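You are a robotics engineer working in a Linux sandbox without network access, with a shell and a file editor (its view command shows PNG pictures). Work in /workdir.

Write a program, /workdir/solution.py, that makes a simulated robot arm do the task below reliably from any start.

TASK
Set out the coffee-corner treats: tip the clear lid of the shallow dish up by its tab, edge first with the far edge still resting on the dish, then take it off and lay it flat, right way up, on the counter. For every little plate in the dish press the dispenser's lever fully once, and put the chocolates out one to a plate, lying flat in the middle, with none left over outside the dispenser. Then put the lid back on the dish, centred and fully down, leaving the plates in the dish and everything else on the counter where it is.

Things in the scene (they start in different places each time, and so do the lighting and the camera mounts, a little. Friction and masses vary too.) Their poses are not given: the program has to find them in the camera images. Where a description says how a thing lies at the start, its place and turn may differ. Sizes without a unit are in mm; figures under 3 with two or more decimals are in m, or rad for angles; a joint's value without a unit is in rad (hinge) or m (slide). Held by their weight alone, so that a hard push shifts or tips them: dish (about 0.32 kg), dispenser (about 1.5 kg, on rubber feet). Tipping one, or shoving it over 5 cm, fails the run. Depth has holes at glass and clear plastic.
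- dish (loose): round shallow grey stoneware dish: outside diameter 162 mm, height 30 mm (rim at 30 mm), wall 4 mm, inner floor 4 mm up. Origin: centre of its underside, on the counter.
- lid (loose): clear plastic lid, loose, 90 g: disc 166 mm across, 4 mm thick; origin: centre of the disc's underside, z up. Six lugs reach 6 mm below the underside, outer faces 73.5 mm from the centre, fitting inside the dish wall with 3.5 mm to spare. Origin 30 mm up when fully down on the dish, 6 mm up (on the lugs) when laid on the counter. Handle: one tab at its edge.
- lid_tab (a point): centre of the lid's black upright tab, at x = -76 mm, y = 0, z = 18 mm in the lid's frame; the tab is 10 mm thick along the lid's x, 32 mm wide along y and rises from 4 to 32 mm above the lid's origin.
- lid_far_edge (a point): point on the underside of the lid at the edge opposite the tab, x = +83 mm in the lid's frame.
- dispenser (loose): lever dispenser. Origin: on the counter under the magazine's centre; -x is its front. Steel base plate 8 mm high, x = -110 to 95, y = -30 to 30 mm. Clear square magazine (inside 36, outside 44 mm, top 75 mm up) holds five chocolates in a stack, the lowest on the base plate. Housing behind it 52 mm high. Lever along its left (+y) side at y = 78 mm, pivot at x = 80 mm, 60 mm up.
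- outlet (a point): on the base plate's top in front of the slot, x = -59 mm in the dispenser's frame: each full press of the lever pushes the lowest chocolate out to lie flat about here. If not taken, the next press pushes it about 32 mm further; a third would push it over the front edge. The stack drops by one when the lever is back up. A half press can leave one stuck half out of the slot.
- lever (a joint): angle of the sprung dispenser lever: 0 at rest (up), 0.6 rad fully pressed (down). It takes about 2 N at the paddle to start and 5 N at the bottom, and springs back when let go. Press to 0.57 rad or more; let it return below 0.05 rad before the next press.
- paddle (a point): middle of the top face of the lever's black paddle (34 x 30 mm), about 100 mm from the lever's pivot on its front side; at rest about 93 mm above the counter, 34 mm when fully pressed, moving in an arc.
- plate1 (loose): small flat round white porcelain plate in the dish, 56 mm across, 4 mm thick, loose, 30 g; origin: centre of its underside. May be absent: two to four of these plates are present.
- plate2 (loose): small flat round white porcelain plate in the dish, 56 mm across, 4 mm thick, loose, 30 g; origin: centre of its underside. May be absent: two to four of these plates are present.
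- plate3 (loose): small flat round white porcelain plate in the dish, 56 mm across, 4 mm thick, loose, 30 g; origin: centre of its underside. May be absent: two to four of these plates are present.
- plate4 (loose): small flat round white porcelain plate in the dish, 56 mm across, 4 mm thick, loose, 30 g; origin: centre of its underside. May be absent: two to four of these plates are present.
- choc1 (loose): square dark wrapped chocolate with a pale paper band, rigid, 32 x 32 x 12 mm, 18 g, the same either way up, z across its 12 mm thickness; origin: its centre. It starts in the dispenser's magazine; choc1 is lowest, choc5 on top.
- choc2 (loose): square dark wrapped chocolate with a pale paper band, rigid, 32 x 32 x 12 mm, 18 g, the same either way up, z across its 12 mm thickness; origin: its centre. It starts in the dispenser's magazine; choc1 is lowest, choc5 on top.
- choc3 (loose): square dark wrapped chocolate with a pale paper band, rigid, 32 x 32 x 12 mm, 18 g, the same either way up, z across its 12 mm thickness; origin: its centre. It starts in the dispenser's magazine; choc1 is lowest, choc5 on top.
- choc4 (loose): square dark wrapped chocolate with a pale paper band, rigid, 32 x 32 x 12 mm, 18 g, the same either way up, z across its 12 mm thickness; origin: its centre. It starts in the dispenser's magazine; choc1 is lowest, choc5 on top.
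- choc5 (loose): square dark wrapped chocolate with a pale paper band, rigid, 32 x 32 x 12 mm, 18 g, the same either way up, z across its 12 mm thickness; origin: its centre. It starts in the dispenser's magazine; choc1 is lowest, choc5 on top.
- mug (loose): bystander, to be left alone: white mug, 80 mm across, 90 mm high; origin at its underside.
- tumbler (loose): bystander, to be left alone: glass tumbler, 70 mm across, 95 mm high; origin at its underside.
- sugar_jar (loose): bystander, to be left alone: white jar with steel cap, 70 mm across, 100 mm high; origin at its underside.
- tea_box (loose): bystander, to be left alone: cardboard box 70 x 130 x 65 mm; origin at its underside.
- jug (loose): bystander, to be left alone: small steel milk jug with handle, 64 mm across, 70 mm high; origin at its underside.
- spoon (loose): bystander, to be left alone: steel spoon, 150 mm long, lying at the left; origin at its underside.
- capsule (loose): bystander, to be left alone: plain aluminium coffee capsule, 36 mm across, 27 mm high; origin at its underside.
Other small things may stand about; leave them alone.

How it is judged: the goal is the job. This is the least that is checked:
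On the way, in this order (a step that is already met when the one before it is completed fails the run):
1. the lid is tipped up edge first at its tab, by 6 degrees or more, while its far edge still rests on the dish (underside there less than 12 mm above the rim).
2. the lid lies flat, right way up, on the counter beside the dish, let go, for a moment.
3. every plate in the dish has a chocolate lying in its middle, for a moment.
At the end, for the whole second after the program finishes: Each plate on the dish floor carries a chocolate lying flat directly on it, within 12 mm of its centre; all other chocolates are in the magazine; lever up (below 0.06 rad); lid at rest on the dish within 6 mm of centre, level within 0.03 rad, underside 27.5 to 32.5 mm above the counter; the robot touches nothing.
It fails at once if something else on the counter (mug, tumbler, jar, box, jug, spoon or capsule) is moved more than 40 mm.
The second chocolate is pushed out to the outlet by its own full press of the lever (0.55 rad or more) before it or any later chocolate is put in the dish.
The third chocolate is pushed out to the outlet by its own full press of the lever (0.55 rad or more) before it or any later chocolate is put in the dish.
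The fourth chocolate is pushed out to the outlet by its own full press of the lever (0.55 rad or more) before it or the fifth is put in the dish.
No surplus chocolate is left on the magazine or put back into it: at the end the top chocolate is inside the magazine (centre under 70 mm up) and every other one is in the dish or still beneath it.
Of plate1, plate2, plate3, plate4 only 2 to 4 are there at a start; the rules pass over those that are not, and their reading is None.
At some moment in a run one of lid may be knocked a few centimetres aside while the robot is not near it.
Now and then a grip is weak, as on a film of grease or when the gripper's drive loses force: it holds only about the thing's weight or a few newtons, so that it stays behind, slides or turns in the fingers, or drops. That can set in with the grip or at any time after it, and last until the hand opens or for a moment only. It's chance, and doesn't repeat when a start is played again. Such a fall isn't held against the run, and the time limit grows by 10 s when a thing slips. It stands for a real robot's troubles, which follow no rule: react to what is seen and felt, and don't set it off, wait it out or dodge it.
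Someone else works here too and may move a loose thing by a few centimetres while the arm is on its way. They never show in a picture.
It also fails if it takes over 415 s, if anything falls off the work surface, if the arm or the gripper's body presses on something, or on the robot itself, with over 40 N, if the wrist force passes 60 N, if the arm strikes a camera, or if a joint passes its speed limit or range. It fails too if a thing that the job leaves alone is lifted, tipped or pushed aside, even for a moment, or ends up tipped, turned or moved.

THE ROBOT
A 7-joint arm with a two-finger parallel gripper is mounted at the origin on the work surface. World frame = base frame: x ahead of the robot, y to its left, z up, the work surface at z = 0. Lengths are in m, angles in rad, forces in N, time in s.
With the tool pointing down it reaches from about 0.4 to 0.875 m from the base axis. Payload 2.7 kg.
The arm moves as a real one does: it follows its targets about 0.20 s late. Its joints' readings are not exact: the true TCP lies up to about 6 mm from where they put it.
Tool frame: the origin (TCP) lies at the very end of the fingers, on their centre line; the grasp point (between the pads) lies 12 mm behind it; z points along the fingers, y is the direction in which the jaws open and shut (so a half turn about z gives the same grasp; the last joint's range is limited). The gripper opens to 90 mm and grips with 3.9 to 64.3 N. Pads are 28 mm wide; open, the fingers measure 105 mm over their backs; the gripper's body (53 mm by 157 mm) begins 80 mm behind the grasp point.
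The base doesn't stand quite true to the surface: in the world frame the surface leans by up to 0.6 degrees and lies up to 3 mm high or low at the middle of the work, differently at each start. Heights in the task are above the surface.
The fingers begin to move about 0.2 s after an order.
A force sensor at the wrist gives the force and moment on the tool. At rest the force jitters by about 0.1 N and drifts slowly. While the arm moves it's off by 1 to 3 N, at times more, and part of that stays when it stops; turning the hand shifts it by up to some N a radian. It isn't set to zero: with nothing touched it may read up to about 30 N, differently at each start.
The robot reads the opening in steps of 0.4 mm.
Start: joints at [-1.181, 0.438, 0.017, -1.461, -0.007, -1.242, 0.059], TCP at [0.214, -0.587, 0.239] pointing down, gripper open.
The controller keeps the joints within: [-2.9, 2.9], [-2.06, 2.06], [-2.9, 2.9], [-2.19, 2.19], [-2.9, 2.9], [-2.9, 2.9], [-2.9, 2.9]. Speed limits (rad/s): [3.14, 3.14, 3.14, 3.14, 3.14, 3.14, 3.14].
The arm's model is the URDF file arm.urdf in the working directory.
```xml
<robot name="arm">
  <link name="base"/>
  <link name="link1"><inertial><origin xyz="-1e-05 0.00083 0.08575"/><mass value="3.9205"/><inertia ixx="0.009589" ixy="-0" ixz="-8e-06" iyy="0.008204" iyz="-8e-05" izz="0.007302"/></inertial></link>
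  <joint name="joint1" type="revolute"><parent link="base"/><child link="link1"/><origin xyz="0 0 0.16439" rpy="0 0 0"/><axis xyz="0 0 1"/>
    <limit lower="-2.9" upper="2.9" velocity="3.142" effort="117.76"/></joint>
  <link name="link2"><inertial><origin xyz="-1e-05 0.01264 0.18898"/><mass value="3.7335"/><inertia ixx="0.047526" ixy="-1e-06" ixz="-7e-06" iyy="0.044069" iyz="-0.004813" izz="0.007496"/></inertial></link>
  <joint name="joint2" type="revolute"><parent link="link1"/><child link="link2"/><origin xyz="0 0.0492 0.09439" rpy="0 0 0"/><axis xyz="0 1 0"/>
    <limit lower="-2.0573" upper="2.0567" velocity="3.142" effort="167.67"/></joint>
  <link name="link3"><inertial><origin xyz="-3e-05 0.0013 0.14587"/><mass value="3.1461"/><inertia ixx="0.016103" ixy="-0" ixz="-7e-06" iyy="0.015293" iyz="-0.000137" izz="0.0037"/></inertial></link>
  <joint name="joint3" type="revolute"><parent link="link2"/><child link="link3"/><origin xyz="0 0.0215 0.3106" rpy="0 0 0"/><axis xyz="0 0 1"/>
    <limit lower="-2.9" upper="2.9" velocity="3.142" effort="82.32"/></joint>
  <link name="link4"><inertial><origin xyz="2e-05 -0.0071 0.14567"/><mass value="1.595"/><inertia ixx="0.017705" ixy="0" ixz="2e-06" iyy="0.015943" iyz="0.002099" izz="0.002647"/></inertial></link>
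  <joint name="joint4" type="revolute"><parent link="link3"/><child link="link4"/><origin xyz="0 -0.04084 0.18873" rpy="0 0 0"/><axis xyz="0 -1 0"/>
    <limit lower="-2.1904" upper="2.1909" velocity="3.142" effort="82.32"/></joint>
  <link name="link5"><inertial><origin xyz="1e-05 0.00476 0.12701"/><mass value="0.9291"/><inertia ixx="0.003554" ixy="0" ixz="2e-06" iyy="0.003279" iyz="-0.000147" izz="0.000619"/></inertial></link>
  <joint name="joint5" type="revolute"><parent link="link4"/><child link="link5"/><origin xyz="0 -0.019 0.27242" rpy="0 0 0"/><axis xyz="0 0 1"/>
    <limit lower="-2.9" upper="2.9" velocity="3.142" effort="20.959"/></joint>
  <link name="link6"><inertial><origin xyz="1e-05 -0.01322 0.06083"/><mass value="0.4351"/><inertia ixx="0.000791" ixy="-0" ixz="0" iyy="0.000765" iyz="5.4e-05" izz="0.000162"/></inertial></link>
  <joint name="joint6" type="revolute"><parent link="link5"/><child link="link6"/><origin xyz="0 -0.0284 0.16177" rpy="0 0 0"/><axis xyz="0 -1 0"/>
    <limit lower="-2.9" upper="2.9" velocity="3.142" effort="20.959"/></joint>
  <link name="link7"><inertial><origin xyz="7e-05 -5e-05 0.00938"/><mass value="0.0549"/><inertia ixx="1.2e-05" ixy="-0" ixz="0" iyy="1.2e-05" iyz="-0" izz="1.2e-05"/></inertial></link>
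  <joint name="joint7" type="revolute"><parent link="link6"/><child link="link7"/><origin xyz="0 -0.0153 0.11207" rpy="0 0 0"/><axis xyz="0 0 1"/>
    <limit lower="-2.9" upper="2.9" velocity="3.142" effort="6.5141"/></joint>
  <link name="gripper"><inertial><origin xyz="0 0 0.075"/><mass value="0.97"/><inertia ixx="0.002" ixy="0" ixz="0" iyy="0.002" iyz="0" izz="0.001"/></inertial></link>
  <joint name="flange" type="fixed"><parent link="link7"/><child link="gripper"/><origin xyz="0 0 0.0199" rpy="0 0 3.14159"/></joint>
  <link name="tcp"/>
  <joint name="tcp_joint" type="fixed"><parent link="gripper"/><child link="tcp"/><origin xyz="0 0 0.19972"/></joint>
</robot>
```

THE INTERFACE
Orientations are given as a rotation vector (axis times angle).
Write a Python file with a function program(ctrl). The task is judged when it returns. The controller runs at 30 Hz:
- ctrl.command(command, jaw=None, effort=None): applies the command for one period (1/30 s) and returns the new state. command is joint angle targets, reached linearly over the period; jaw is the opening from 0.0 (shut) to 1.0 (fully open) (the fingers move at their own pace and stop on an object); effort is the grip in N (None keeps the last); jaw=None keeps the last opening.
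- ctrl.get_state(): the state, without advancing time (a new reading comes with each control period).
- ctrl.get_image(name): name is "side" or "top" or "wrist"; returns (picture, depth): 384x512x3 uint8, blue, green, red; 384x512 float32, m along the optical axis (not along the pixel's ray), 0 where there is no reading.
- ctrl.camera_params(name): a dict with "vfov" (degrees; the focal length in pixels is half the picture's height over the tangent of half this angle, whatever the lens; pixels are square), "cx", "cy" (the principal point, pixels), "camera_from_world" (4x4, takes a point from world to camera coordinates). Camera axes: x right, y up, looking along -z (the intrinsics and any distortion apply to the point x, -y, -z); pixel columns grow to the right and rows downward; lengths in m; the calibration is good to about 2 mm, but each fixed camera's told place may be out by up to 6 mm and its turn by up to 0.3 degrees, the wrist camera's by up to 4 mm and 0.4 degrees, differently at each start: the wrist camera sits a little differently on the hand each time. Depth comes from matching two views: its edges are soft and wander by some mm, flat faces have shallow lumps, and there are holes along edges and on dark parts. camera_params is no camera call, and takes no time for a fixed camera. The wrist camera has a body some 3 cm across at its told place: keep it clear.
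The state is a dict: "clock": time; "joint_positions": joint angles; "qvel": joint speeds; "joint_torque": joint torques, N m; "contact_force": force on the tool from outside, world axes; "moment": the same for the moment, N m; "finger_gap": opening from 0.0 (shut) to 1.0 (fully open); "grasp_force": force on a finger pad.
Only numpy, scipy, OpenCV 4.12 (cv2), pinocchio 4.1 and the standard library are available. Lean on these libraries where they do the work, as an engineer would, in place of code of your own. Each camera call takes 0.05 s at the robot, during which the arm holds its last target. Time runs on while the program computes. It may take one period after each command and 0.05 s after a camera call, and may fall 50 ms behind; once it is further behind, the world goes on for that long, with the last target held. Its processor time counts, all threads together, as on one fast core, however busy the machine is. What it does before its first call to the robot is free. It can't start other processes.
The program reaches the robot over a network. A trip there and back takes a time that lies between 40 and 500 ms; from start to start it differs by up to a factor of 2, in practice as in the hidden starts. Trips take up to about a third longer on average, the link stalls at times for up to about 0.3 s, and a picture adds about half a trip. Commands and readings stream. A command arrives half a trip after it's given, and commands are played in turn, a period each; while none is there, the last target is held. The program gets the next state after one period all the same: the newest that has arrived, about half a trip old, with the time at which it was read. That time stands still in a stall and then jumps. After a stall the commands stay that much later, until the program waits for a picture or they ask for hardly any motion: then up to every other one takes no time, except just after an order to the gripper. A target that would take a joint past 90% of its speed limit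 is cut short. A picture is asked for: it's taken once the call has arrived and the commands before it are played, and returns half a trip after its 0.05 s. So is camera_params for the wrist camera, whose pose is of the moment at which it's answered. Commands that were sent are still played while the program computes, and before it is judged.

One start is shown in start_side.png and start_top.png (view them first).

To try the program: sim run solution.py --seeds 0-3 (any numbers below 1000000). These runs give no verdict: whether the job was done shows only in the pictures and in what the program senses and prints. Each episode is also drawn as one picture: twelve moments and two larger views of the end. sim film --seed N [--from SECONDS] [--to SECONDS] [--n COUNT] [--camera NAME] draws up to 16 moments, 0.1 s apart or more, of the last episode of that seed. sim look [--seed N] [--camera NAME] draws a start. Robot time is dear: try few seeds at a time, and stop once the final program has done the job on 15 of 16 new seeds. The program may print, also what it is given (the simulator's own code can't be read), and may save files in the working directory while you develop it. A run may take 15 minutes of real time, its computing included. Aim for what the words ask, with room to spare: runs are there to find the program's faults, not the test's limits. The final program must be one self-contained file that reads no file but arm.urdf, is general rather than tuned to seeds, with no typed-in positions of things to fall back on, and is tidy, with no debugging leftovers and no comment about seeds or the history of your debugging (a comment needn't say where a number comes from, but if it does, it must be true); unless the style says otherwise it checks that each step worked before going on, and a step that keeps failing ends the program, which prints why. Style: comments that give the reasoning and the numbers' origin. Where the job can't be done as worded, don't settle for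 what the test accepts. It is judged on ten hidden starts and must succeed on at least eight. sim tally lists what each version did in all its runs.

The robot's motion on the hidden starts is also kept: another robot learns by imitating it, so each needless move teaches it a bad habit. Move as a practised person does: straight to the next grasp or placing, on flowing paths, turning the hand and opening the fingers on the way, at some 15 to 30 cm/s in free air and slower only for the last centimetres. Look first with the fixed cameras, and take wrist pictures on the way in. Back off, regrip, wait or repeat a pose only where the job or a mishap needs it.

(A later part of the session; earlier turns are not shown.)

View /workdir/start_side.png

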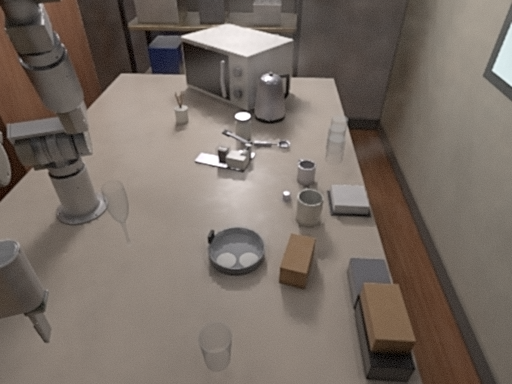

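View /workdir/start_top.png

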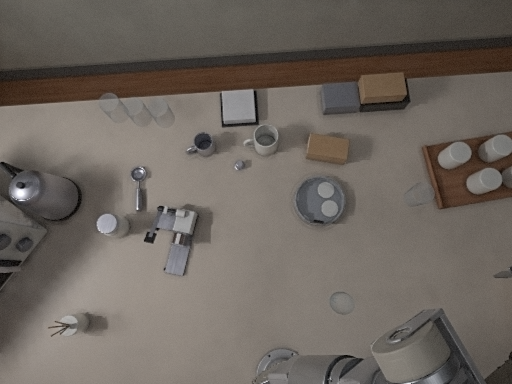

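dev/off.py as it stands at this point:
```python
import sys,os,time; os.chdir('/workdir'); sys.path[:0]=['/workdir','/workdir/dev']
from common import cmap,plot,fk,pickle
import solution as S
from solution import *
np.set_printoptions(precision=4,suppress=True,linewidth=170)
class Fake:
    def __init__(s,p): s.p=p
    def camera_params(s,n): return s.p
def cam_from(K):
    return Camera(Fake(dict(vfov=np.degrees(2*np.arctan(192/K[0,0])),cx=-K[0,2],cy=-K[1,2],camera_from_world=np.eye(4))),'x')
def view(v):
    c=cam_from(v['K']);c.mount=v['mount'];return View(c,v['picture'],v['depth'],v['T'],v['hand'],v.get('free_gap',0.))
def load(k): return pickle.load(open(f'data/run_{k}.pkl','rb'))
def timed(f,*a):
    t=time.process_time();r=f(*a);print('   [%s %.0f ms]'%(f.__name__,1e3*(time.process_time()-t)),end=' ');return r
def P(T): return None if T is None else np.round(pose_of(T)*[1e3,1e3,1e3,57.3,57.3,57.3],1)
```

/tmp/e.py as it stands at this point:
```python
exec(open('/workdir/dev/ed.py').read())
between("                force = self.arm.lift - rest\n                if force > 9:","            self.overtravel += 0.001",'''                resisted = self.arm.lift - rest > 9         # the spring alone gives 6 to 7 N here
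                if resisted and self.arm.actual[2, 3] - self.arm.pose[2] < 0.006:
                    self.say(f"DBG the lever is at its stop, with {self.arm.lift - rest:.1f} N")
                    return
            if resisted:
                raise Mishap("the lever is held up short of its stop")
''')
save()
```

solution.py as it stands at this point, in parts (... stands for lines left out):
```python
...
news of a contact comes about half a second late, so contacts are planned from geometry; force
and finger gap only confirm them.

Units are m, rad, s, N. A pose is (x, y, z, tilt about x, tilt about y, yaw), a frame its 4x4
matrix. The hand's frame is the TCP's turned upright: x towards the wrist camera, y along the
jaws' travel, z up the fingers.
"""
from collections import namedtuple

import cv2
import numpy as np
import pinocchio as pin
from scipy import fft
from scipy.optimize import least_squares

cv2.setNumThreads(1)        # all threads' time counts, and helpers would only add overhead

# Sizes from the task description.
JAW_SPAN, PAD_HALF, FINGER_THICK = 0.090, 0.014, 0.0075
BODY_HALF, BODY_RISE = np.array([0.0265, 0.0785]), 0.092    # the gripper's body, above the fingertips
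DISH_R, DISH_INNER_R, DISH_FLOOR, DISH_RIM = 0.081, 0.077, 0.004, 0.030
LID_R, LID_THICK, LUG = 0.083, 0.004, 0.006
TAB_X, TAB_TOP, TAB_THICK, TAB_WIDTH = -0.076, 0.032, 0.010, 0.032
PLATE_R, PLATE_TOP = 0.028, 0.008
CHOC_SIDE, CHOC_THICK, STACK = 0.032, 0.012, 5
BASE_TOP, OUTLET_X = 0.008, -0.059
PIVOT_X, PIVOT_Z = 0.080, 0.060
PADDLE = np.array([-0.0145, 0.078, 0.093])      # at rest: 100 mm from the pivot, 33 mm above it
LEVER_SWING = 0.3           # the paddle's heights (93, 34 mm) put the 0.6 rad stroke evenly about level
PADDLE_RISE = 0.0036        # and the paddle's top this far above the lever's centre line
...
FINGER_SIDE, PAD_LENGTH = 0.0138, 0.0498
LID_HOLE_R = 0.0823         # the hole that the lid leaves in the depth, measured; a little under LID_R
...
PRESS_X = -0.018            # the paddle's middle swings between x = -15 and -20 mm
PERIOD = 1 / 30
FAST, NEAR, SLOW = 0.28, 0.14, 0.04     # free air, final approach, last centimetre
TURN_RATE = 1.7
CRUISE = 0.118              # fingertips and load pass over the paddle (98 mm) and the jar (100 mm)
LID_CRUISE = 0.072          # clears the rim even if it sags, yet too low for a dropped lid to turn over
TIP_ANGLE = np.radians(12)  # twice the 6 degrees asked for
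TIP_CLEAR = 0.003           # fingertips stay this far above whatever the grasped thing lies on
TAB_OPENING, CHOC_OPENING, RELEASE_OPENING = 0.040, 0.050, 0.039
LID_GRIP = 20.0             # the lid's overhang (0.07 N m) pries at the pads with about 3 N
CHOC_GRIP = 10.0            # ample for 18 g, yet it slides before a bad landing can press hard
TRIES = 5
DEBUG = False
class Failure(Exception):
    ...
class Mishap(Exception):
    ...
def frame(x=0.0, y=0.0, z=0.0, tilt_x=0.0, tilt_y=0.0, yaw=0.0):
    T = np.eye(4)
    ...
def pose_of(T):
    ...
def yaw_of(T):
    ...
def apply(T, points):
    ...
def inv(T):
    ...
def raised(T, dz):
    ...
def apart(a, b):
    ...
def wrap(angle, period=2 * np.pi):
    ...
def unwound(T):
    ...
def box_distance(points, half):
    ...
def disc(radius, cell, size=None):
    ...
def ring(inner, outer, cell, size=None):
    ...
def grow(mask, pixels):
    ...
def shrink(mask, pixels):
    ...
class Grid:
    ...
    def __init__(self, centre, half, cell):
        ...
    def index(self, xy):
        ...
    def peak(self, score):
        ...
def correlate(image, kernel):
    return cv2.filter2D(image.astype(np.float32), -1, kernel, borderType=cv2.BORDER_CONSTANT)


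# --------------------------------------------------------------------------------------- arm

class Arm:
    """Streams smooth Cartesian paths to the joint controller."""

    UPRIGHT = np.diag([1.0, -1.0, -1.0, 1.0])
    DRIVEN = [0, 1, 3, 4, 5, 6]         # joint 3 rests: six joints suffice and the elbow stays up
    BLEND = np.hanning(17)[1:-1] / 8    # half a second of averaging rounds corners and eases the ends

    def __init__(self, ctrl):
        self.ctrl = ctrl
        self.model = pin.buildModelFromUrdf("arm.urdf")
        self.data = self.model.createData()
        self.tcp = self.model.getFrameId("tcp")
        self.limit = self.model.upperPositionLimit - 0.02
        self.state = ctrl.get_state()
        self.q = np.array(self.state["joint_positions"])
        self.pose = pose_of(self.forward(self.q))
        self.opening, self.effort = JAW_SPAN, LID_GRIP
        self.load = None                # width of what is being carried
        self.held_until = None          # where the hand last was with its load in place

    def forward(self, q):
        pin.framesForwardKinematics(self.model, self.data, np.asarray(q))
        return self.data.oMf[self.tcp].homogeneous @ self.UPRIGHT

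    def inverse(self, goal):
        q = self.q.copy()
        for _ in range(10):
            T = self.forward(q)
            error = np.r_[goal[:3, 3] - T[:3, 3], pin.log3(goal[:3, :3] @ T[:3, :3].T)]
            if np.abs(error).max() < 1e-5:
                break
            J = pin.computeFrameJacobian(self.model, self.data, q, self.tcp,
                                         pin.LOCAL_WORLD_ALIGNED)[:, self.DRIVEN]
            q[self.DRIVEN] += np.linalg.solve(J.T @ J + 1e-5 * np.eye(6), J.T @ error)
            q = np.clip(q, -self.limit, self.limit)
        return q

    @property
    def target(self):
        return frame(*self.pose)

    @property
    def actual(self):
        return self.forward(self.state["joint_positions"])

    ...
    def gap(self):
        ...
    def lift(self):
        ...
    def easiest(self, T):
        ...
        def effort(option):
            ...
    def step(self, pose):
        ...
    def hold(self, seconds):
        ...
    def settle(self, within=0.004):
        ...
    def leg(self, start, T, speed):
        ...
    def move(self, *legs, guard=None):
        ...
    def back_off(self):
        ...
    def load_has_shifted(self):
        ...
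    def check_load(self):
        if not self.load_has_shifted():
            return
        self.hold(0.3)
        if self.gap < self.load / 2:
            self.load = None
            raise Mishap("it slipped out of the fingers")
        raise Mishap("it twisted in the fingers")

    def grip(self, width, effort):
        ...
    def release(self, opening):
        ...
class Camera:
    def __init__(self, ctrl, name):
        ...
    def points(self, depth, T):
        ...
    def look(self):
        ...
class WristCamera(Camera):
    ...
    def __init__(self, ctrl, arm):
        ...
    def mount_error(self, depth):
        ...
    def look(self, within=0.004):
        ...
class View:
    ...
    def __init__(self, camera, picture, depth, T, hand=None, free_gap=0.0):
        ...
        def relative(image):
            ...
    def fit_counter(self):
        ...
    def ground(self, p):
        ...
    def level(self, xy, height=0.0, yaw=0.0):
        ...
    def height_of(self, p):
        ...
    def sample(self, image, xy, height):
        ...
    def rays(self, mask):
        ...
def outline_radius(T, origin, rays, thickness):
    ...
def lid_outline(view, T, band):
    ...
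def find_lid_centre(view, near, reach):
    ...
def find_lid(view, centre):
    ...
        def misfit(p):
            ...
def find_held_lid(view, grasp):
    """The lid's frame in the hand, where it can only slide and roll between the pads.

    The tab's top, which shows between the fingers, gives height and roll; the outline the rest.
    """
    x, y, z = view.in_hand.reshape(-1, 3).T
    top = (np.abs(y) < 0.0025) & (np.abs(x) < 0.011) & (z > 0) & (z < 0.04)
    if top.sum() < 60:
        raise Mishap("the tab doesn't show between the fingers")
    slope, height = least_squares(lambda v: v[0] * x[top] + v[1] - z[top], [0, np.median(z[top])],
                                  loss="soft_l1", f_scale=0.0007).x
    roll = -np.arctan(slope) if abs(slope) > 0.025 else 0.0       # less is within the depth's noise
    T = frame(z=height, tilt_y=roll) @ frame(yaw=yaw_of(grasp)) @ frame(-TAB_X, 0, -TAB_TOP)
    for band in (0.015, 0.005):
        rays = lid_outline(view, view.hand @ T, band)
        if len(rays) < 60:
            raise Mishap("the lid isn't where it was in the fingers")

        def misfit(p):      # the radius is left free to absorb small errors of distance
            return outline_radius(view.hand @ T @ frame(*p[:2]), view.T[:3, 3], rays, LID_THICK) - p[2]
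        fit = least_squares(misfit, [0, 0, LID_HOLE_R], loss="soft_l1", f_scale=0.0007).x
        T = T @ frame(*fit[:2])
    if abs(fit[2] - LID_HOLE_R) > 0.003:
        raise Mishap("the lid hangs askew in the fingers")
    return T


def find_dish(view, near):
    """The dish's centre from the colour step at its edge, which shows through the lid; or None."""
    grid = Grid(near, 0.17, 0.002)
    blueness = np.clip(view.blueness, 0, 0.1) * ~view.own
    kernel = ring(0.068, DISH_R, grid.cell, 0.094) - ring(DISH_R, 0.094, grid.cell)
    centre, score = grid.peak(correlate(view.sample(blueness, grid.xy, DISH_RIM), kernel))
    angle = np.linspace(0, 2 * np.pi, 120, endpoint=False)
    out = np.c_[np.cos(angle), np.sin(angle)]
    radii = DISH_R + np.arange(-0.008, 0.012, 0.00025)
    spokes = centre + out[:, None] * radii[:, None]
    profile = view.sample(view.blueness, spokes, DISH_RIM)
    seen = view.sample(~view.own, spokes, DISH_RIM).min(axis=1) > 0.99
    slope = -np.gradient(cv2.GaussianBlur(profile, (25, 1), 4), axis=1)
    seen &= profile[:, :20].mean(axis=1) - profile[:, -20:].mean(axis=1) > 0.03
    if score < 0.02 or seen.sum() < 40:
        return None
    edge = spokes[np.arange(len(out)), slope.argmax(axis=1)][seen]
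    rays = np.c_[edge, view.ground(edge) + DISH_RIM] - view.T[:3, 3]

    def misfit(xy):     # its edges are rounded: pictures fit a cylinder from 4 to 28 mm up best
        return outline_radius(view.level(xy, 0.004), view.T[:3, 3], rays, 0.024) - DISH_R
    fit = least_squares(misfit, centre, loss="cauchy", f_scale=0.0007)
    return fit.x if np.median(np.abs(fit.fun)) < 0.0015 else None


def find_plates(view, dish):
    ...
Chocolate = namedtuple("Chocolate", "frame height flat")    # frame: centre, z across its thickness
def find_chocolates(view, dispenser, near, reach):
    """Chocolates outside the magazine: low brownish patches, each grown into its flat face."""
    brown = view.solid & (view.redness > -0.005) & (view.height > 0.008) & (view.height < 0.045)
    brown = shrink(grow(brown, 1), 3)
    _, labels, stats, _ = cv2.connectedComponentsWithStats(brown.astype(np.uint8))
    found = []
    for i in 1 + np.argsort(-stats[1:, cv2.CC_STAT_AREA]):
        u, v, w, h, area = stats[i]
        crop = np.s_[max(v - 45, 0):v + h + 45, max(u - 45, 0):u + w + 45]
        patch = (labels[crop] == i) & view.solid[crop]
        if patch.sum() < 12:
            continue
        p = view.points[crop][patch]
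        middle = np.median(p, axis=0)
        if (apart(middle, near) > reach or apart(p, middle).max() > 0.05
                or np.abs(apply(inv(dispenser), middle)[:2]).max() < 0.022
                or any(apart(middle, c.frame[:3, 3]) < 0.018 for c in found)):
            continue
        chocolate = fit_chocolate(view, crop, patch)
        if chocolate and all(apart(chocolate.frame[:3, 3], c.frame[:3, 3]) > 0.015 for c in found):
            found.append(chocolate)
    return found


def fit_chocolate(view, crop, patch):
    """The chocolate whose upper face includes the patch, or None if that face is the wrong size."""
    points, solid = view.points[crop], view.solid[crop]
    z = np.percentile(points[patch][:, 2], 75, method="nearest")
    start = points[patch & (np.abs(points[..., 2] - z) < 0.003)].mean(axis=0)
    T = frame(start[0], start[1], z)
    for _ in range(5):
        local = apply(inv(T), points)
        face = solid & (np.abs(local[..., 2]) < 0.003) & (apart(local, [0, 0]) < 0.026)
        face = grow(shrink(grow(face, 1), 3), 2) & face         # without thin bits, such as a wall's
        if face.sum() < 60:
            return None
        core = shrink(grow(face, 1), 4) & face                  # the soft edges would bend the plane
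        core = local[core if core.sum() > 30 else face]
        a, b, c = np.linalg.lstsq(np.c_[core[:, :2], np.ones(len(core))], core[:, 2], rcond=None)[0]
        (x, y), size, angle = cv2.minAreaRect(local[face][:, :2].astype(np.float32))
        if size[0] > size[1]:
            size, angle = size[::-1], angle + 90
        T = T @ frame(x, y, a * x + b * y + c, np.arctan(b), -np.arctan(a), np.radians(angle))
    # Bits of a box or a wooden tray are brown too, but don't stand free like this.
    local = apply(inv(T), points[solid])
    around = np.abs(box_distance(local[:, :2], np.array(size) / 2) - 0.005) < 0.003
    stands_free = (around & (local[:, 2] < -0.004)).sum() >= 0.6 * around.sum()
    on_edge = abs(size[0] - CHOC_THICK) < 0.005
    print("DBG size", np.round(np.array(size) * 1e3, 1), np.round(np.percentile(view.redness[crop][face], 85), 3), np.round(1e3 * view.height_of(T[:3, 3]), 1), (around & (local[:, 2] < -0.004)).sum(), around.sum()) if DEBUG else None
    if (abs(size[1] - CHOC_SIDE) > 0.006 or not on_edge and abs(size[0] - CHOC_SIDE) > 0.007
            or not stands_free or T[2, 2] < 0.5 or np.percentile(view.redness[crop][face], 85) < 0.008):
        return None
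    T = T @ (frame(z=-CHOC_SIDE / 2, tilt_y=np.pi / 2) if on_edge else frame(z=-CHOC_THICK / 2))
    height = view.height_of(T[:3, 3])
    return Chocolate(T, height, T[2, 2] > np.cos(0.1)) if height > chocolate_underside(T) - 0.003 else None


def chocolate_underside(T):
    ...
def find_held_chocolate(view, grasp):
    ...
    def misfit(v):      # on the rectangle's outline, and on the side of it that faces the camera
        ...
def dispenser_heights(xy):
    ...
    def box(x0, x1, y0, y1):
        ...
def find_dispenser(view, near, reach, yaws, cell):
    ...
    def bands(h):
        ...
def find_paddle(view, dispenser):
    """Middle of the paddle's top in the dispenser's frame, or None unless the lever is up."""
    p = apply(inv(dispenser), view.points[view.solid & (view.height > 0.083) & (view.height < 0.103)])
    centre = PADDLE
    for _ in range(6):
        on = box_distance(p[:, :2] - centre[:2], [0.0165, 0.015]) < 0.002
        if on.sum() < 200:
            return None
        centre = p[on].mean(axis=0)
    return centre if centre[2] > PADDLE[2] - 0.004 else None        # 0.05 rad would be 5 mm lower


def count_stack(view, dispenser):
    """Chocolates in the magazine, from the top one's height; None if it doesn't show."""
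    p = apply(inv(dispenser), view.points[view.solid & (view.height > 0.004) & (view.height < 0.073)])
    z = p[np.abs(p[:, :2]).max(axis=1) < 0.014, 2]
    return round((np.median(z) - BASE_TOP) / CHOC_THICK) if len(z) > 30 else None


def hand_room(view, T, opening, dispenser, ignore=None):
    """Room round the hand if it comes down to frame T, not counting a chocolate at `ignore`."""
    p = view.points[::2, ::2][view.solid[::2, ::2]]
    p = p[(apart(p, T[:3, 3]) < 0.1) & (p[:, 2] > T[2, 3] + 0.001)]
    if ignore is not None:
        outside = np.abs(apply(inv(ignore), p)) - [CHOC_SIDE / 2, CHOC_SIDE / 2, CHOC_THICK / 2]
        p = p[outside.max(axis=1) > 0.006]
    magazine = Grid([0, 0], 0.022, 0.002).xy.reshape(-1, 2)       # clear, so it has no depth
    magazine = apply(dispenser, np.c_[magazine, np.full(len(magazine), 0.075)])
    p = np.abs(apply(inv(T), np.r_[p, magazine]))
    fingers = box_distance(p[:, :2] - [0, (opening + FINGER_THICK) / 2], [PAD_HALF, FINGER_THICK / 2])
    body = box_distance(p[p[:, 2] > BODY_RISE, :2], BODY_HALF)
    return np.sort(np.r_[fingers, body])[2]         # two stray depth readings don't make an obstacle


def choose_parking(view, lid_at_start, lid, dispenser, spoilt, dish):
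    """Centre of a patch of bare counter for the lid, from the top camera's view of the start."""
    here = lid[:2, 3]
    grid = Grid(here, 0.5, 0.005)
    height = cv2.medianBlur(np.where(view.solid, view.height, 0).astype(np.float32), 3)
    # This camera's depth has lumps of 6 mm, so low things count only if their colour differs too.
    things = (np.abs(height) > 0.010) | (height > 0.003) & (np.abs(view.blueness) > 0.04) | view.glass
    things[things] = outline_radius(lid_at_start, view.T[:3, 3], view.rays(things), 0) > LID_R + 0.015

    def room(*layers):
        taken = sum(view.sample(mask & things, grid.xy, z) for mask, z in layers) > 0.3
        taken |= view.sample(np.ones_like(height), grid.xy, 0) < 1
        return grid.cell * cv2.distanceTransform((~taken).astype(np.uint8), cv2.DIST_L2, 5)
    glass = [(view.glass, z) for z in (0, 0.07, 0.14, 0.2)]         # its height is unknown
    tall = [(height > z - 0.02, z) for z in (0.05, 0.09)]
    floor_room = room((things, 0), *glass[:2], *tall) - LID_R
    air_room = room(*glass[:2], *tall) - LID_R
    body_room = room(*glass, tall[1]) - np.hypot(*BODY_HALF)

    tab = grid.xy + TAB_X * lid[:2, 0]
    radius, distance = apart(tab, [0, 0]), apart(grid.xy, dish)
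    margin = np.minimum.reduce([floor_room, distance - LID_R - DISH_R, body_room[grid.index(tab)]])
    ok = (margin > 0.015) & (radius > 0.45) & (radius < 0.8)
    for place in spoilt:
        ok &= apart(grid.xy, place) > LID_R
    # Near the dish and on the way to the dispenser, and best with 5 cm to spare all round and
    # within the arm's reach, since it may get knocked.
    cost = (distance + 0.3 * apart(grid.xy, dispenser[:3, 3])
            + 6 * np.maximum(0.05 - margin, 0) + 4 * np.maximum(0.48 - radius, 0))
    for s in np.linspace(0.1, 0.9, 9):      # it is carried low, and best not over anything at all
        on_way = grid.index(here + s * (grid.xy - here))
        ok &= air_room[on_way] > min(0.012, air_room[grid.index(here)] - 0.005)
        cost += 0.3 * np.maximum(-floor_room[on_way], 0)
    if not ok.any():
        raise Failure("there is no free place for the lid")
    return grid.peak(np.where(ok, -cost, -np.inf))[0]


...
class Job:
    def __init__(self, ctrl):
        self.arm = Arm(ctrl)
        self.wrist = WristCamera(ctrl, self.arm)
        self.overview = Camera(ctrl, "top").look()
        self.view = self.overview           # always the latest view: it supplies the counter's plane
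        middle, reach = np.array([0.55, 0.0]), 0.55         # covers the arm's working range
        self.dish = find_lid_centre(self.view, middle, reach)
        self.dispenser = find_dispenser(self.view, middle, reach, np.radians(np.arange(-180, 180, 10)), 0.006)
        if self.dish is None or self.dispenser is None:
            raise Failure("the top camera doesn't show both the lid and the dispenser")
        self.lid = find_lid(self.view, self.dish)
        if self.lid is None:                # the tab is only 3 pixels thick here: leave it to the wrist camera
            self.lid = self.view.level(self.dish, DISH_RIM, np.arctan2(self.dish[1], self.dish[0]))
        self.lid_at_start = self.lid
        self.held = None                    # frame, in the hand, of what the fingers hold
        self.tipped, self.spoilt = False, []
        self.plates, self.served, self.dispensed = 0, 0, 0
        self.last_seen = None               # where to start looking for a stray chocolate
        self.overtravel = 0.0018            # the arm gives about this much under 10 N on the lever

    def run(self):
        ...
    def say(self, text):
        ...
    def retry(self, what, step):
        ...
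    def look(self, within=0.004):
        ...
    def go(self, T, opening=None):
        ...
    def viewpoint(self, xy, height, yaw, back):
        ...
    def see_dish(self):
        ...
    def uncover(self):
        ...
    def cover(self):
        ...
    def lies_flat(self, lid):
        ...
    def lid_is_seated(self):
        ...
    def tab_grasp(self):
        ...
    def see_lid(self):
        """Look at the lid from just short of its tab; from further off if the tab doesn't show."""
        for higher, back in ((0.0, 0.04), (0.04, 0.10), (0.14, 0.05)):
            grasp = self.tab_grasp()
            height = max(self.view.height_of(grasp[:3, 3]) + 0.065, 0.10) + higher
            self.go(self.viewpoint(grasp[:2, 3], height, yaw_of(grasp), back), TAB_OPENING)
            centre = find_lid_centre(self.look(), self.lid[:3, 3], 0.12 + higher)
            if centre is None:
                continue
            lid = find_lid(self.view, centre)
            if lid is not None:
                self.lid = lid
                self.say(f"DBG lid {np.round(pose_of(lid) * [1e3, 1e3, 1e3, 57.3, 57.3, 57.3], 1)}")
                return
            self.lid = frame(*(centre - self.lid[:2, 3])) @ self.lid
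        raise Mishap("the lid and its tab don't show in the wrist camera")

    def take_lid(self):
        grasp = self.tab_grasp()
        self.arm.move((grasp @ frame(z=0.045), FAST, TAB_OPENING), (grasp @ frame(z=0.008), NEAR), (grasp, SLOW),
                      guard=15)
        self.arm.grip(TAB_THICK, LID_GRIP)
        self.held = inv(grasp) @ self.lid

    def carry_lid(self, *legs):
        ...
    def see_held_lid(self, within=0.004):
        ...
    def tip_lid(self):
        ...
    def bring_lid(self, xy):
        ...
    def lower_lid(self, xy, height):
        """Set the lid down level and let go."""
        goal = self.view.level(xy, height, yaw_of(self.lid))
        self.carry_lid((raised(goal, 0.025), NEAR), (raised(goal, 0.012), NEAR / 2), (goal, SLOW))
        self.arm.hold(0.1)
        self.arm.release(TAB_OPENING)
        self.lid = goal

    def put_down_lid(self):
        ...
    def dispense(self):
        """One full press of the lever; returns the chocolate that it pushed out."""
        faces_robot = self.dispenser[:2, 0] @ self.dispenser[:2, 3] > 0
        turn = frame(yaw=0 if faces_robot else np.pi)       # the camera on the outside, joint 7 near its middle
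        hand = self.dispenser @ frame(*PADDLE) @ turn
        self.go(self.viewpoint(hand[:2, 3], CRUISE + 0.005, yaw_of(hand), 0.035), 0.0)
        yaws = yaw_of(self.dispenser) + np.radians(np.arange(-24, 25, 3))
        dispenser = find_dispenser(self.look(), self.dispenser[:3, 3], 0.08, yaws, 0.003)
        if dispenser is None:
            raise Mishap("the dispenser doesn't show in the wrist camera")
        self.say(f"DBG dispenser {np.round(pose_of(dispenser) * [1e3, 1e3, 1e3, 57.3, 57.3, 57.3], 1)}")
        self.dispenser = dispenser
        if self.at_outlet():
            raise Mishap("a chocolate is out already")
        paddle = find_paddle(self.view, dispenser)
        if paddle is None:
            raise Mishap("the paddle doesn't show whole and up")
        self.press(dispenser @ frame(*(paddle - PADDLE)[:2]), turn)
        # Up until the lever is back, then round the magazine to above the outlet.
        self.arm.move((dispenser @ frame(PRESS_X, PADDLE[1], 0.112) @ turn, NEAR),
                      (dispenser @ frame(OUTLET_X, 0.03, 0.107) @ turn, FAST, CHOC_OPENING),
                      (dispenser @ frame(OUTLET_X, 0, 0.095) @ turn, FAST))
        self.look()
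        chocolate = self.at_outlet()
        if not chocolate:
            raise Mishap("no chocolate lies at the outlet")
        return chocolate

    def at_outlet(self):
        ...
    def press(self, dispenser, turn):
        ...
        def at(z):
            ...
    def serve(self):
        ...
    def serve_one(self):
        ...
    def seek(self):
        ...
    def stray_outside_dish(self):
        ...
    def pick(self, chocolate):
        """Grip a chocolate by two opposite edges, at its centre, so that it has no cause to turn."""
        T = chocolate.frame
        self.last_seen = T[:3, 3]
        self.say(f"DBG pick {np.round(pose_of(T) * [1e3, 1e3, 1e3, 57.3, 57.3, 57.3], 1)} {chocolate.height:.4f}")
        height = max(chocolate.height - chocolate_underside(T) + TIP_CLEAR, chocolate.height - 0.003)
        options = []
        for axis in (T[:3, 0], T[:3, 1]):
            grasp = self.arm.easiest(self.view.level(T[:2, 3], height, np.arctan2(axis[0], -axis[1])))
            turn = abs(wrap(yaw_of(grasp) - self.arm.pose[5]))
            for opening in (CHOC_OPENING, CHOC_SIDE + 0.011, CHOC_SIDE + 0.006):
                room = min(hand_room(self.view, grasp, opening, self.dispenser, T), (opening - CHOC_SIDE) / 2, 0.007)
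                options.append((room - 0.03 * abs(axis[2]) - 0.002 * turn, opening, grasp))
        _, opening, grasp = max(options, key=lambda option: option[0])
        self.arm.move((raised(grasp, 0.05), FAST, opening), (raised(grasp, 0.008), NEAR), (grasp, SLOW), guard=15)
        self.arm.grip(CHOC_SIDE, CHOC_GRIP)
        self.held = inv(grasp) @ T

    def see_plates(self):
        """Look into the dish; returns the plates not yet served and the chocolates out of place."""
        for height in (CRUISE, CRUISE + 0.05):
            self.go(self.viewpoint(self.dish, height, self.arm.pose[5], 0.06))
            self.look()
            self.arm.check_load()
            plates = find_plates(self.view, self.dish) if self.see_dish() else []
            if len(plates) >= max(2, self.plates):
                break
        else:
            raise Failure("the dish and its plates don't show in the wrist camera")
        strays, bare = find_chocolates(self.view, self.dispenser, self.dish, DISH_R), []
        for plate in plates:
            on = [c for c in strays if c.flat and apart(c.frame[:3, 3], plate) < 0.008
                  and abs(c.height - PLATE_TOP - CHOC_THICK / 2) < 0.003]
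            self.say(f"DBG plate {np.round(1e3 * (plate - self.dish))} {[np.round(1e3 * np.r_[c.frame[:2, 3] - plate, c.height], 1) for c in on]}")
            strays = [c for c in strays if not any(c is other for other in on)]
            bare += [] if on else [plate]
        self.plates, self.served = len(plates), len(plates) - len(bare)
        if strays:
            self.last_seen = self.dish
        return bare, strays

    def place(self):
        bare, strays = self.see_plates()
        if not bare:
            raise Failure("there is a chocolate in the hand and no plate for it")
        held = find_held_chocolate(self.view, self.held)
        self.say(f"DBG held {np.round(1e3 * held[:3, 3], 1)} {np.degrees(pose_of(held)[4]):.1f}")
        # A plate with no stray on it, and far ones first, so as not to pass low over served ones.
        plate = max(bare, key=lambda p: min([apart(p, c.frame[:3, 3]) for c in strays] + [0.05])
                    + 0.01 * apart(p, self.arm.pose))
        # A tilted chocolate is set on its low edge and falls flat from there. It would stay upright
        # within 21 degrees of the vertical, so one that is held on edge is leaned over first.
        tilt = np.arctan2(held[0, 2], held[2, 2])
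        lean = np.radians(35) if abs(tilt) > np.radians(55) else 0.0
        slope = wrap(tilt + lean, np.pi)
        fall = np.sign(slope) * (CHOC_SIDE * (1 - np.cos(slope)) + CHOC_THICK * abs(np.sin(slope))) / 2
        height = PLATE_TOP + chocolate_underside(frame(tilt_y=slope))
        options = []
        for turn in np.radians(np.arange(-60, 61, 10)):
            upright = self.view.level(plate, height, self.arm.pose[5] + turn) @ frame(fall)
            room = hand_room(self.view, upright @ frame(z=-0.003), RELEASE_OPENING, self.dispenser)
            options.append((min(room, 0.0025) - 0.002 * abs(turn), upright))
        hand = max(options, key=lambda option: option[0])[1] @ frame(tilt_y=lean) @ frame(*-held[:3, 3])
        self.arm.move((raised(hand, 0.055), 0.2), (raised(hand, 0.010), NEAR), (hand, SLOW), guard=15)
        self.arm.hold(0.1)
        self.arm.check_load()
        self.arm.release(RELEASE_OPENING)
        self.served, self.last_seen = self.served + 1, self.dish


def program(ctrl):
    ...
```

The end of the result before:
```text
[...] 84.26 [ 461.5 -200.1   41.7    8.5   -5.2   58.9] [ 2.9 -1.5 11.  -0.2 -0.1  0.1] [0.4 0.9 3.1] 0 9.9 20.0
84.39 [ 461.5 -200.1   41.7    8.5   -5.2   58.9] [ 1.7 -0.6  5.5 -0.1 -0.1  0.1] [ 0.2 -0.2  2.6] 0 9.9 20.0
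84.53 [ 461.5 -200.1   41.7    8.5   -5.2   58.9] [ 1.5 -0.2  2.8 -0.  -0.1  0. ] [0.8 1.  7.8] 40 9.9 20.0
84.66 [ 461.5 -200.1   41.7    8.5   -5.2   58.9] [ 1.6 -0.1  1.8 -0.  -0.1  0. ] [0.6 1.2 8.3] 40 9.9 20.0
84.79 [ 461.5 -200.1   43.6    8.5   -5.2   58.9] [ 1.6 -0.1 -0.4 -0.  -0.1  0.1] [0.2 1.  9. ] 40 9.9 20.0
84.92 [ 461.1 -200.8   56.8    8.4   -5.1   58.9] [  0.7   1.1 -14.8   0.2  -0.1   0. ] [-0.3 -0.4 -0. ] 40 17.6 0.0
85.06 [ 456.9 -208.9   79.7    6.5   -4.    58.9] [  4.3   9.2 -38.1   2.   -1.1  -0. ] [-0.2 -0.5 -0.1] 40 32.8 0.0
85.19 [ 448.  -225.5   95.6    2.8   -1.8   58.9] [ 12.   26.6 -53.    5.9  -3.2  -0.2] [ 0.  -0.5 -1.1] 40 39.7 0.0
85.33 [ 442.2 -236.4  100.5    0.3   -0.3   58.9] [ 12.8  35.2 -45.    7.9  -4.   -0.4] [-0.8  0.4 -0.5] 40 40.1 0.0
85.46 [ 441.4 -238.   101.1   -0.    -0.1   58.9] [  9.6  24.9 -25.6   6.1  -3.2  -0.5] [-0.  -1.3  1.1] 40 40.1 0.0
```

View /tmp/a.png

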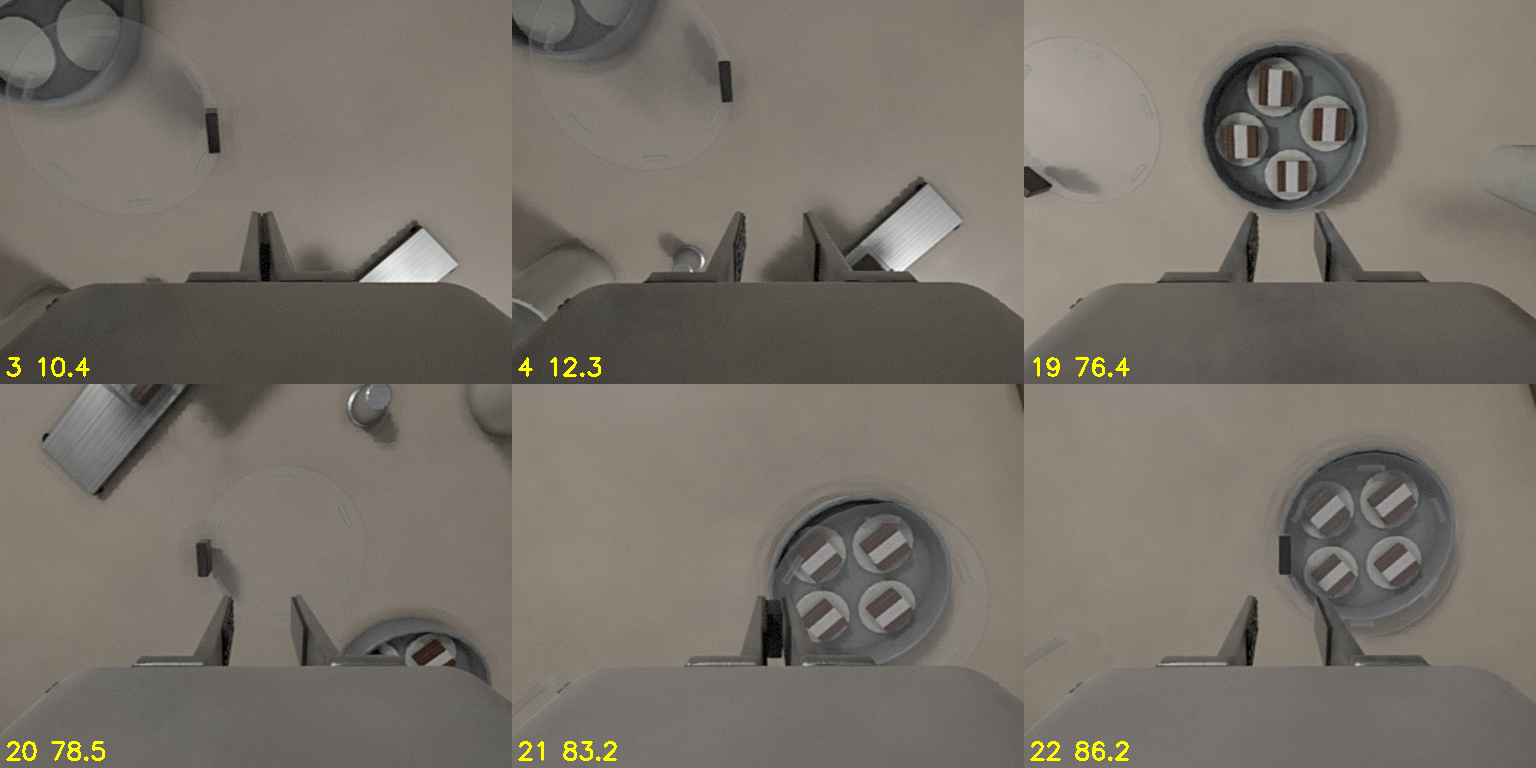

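```bash
cd /workdir; cat > /tmp/e.py <<'E'
exec(open('/workdir/dev/ed.py').read())
rep("from scipy.optimize import least_squares","from scipy.optimize import least_squares, lsq_linear")
between("    def inverse(self, goal):","    @property\n    def target",'''    def inverse(self, goal):
        """Joint angles for a frame. Inside 0.44 m the elbow is at its limit: the hand leans to reach."""
        q, driven = self.q.copy(), self.DRIVEN
        weight = np.array([1, 1, 1, 0.02, 0.02, 0.2])       # place first, then yaw, then tilt
        for _ in range(10):
            T = self.forward(q)
            error = np.r_[goal[:3, 3] - T[:3, 3], pin.log3(goal[:3, :3] @ T[:3, :3].T)]
            J = pin.computeFrameJacobian(self.model, self.data, q, self.tcp, pin.LOCAL_WORLD_ALIGNED)
            change = lsq_linear(weight[:, None] * J[:, driven], weight * error, method="bvls",
                                bounds=((-self.limit - q)[driven], (self.limit - q)[driven])).x
            q[driven] += change
            if np.abs(change).max() < 1e-3:
                break
        return q

''')
rep('''        raise Mishap("it twisted in the fingers")''','''        self.load = self.gap
        raise Mishap("it twisted in the fingers")''')
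between("    top = (np.abs(y) < 0.0025) & (np.abs(x) < 0.011)","    slope, height =",'''    tab = (np.abs(y) < 0.0025) & (np.abs(x) < 0.035) & (z > 0) & (z < 0.04)
    middle = np.percentile(x[tab], 95) - TAB_WIDTH / 2 if tab.any() else 0
    top = tab & (np.abs(x - middle) < 0.011)
    if top.sum() < 25:
        raise Mishap("the tab doesn't show between the fingers")
''')
rep("least_squares(lambda v: v[0] * x[top] + v[1] - z[top], [0, np.median(z[top])],","least_squares(lambda v: v[0] * (x[top] - middle) + v[1] - z[top], [0, np.median(z[top])],")
rep("abs(slope) > 0.025 else 0.0 ","abs(slope) > 0.035 else 0.0 ")
rep("    T = frame(z=height, tilt_y=roll) @","    T = frame(middle, 0, height, tilt_y=roll) @")
rep('''    centre, score = grid.peak(correlate(view.sample(blueness, grid.xy, DISH_RIM), kernel))
''','''    match = correlate(view.sample(blueness, grid.xy, DISH_RIM), kernel)
    centre, score = grid.peak(match * (apart(grid.xy, near) < 0.08))
''')
between("    centre = PADDLE\n","def count_stack",'''    centre = PADDLE[:2]
    for _ in range(6):
        on = box_distance(p[:, :2] - centre, [0.0165, 0.015]) < 0.002
        if on.sum() < 200:
            return None
        centre = p[on, :2].mean(axis=0)
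    sag = np.median(PADDLE[2] - (p[on, 0] - PADDLE[0]) * np.tan(LEVER_SWING) - p[on, 2])
    return centre if sag < 0.004 else None      # 0.05 rad would be 5 mm


''')
rep("frame(*(paddle - PADDLE)[:2])","frame(*(paddle - PADDLE[:2]))")
rep("        self.held = inv(grasp) @ self.lid\n","        self.held = inv(grasp) @ self.lid       # the pads square the lid to the hand, should that lean\n")
rep("4 * np.maximum(0.48 - radius, 0)","3 * np.maximum(0.50 - radius, 0)")
rep('''        """Look at the lid from just short of its tab; from further off if the tab doesn't show."""
''','''        """Look at the lid from just short of its tab; from further off if the tab doesn't show."""
        if np.array_equal(self.arm.pose, self.lid_seen_from):
            return
''')
rep("                self.lid = lid\n                self.say","                self.lid, self.lid_seen_from = lid, self.arm.pose\n                self.say")
rep("        self.lid_at_start = self.lid\n","        self.lid_at_start, self.lid_seen_from = self.lid, None\n")
# chocolates: two starting planes, tight picks
rep('''        chocolate = fit_chocolate(view, crop, patch)
''','''        # First take the face for level, then for sloping as the patch does.
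        top = p[p[:, 2] > np.percentile(p[:, 2], 75) - 0.003].mean(axis=0)
        chocolate = (fit_chocolate(view, crop, frame(*top))
                     or fit_chocolate(view, crop, plane_through(p, p[:, :2].mean(axis=0))))
''')
between("def fit_chocolate(","    for _ in range(5):",'''def plane_through(points, xy, yaw=0.0):
    """The frame at xy on the plane that fits the points best."""
    a, b, c = np.linalg.lstsq(np.c_[points[:, :2] - xy, np.ones(len(points))], points[:, 2], rcond=None)[0]
    tilt = np.array([b, -a]) * np.arctan(np.hypot(a, b)) / max(np.hypot(a, b), 1e-9)
    return frame(*xy, c, *tilt, yaw)


def fit_chocolate(view, crop, T):
    """The chocolate whose upper face passes about through frame T, or None if no such face is there."""
    points, solid = view.points[crop], view.solid[crop]
''')
between("        core = local[core if core.sum()","    # Bits of a box",'''        xy, size, angle = cv2.minAreaRect(local[face][:, :2].astype(np.float32))
        if size[0] > size[1]:
            size, angle = size[::-1], angle + 90
        T = T @ plane_through(local[core if core.sum() > 30 else face], xy, np.radians(angle))
''')
rep("T[2, 2] < 0.5 or","T[2, 2] < 0.4 or")
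between("        options = []\n        for axis in","        self.held = inv(grasp) @ T",'''        options = []
        for axis, aside, opening in product((T[:3, 0], T[:3, 1]), (0, 0.005, -0.005, 0.01, -0.01),
                                            (CHOC_OPENING, CHOC_SIDE + 0.011, CHOC_SIDE + 0.006)):
            grasp = self.arm.easiest(self.view.level(T[:2, 3], height, np.arctan2(axis[0], -axis[1])) @ frame(aside))
            room = min(room_at(grasp, opening), (opening - CHOC_SIDE) / 2, 0.006)
            turn = abs(wrap(yaw_of(grasp) - self.arm.pose[5]))
            merit = room - 0.03 * abs(axis[2]) - 0.002 * turn - 0.3 * abs(aside)
            options.append((merit, room, opening, grasp))
        _, room, opening, grasp = max(options, key=lambda option: option[0])
        self.descend(grasp, room, opening)
        self.arm.grip(CHOC_SIDE, CHOC_GRIP)
''')
rep("        height = max(chocolate.height - chocolate_underside(T) + TIP_CLEAR, chocolate.height - 0.003)\n",
    "        height = max(chocolate.height - chocolate_underside(T) + TIP_CLEAR, chocolate.height - 0.003)\n        room_at = hand_room(self.view, np.r_[T[:2, 3], height], self.dispenser, T)\n")
rep('''    def see_plates(self):''','''    def descend(self, T, room, *opening):
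        """Come down on frame T from straight above; in a tight spot, slowly enough to feel a bump."""
        if room > 0.0005:
            legs = (raised(T, 0.009), NEAR), (T, SLOW)
        else:       # half a second at this speed adds 25 N at most
            legs = (raised(T, 0.03), SLOW), (T, 0.005)
        self.arm.move((raised(T, 0.055), 0.22, *opening), *legs, guard=15 if room > 0.0005 else 6)

    def see_plates(self):''')
between("def hand_room(","def choose_parking",'''def hand_room(view, goal, dispenser, ignore=None):
    """A function giving the room round the hand, for a frame and an opening near the point goal.

    goal's z is its height above the counter. A chocolate at frame `ignore` doesn't count.
    """
    p = view.points[::2, ::2][(view.solid & (view.height > goal[2] + 0.001))[::2, ::2]]
    p = p[apart(p, goal) < 0.1]
    if ignore is not None:
        outside = np.abs(apply(inv(ignore), p)) - [CHOC_SIDE / 2, CHOC_SIDE / 2, CHOC_THICK / 2]
        p = p[outside.max(axis=1) > 0.006]
    magazine = Grid([0, 0], 0.022, 0.002).xy.reshape(-1, 2)         # clear, so it has no depth
    p = np.r_[p, apply(dispenser, np.c_[magazine, np.full(len(magazine), 0.075)])]

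    def room_at(T, opening):
        local = np.abs(apply(inv(T), p))
        fingers = box_distance(local[:, :2] - [0, (opening + FINGER_THICK) / 2], [PAD_HALF, FINGER_THICK / 2])
        body = box_distance(local[local[:, 2] > BODY_RISE, :2], BODY_HALF)
        return np.partition(np.r_[fingers, body], 2)[2]     # two stray readings don't make an obstacle
    return room_at


''')
between("        options = []\n        for turn in np.radians","        self.arm.hold(0.1)\n        self.arm.check_load()",'''        room_at, options = hand_room(self.view, np.r_[plate, PLATE_TOP + TIP_CLEAR], self.dispenser), []
        for turn in np.radians(np.arange(-60, 61, 10)):
            upright = self.view.level(plate, height, self.arm.pose[5] + turn) @ frame(fall)
            room = room_at(upright @ frame(-held[0, 3]), RELEASE_OPENING)
            options.append((min(room, 0.0025) - 0.002 * abs(turn), room, upright))
        _, room, upright = max(options, key=lambda option: option[0])
        self.say(f"DBG room {1e3 * room:.1f} turn {np.degrees(wrap(yaw_of(upright) - self.arm.pose[5])):.0f}")
        # Until they open, the fingers are 3.5 mm further from their surroundings.
        self.descend(upright @ frame(tilt_y=lean) @ frame(*-held[:3, 3]), room + 0.0035)
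''')
rep("from collections import namedtuple\n","from collections import namedtuple\nfrom itertools import product\n")
save()
E
python3 /tmp/e.py; cat > /tmp/t.py <<'E'
import sys,glob; sys.path.insert(0,'/workdir/dev')
from off import *
class C:
    def get_state(s): return dict(joint_positions=[0,0.438,0.017,-1.461,-0.007,-1.242,0.059])
a=Arm(C())
for z in (0.011,0.037,0.1):
  for r in (.6,.46,.45,.44,.43,.42,.41,.40,.38):
    t=time.process_time()
    a.q=a.inverse(frame(r,0,z,yaw=.9));a.q=a.inverse(frame(r,0,z,yaw=.9));print(z,r,P(a.forward(a.q)),np.round(a.q[3],3),'%.1f ms'%(500*(time.process_time()-t)))
L=load(293770)
for i,s in ((21,1),(2,-1),(5,-1),(24,1)):
    v=view(L['views'][i]);c=find_lid_centre(v,v.hand[:3,3],.15);s=1 if apply(inv(v.hand),np.r_[c,0])[1]<0 else -1
    g=inv(frame(TAB_X,0,.007,yaw=s*np.pi/2));print(i,P(inv(g)@find_held_lid(v,g)))
for f in sorted(glob.glob('data/run_*.pkl')):
    L=pickle.load(open(f,'rb'));v=view(L['views'][0]);ds=find_dispenser(v,np.array([.55,0]),.55,np.radians(np.arange(-180,180,10)),.006)
    print(f,''.join(str(len(find_chocolates(view(r),ds,r['hand'][:3,3],.3))) for r in L['views'][1:]))
E
OPENBLAS_NUM_THREADS=1 python3 /tmp/t.py
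```

```text
0.011 0.6 [600.   -0.   11.   -0.    0.   51.6] -1.741 0.9 ms
0.011 0.46 [460.    0.   11.    0.    0.   51.6] -2.107 0.4 ms
0.011 0.45 [450.    0.   11.    0.    0.   51.6] -2.132 0.4 ms
0.011 0.44 [440.   -0.   11.   -0.   -0.   51.6] -2.156 0.3 ms
0.011 0.43 [430.    0.   11.    0.1   0.6  51.6] -2.171 0.5 ms
0.011 0.42 [420.    0.   11.    0.5   2.3  51.6] -2.171 0.7 ms
0.011 0.41 [410.1  -0.   11.    0.8   3.9  51.6] -2.171 0.6 ms
0.011 0.4 [400.1  -0.   11.    1.2   5.6  51.6] -2.171 0.6 ms
0.011 0.38 [380.2  -0.   11.    1.8   9.   51.6] -2.171 0.6 ms
0.037 0.6 [600.    0.   37.    0.   -0.   51.6] -1.729 0.4 ms
0.037 0.46 [460.    0.   37.   -0.    0.   51.6] -2.094 0.3 ms
0.037 0.45 [450.    0.   37.    0.   -0.   51.6] -2.118 0.3 ms
0.037 0.44 [440.    0.   37.    0.   -0.   51.6] -2.142 0.3 ms
0.037 0.43 [430.   -0.   37.   -0.    0.   51.6] -2.166 0.4 ms
0.037 0.42 [420.   -0.   37.    0.3   1.3  51.6] -2.171 0.4 ms
0.037 0.41 [410.1   0.   37.    0.6   3.   51.6] -2.171 0.6 ms
0.037 0.4 [400.1   0.   37.    0.9   4.6  51.6] -2.171 0.6 ms
0.037 0.38 [380.2   0.   37.    1.5   8.   51.6] -2.171 0.5 ms
0.1 0.6 [600.   -0.  100.    0.   -0.   51.6] -1.688 0.4 ms
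0.1 0.46 [460.    0.  100.   -0.   -0.   51.6] -2.047 0.3 ms
0.1 0.45 [450.    0.  100.    0.   -0.   51.6] -2.07 0.3 ms
0.1 0.44 [440.    0.  100.    0.   -0.   51.6] -2.094 0.5 ms
0.1 0.43 [430.   -0.  100.    0.    0.   51.6] -2.117 0.3 ms
0.1 0.42 [420.   -0.  100.    0.    0.   51.6] -2.14 0.3 ms
0.1 0.41 [410.    0.  100.    0.    0.   51.6] -2.163 0.3 ms
0.1 0.4 [400.    0.  100.    0.2   1.1  51.6] -2.171 0.5 ms
0.1 0.38 [380.1   0.  100.    0.8   4.4  51.6] -2.171 0.6 ms
21 [-0.4 -7.6 -4.4  0.   0.   0. ]
2 [-0.4  0.   0.1  0.   0.   0. ]
5 [-1.4  0.6 -0.1  0.   0.   0. ]
24 [0.1 1.6 0.2 0.  0.  0. ]
data/run_293770.pkl 0000000100110130134000000
data/run_309423.pkl 00000100110120134400
data/run_310059.pkl 000001001101123000
data/run_310437.pkl 00000100210120234000
data/run_312308.pkl 000001001101123000
data/run_313512.pkl 00000000100110120134000
data/run_318917.pkl 0000100110123200
data/run_347619.pkl 000000110011121012300000
```

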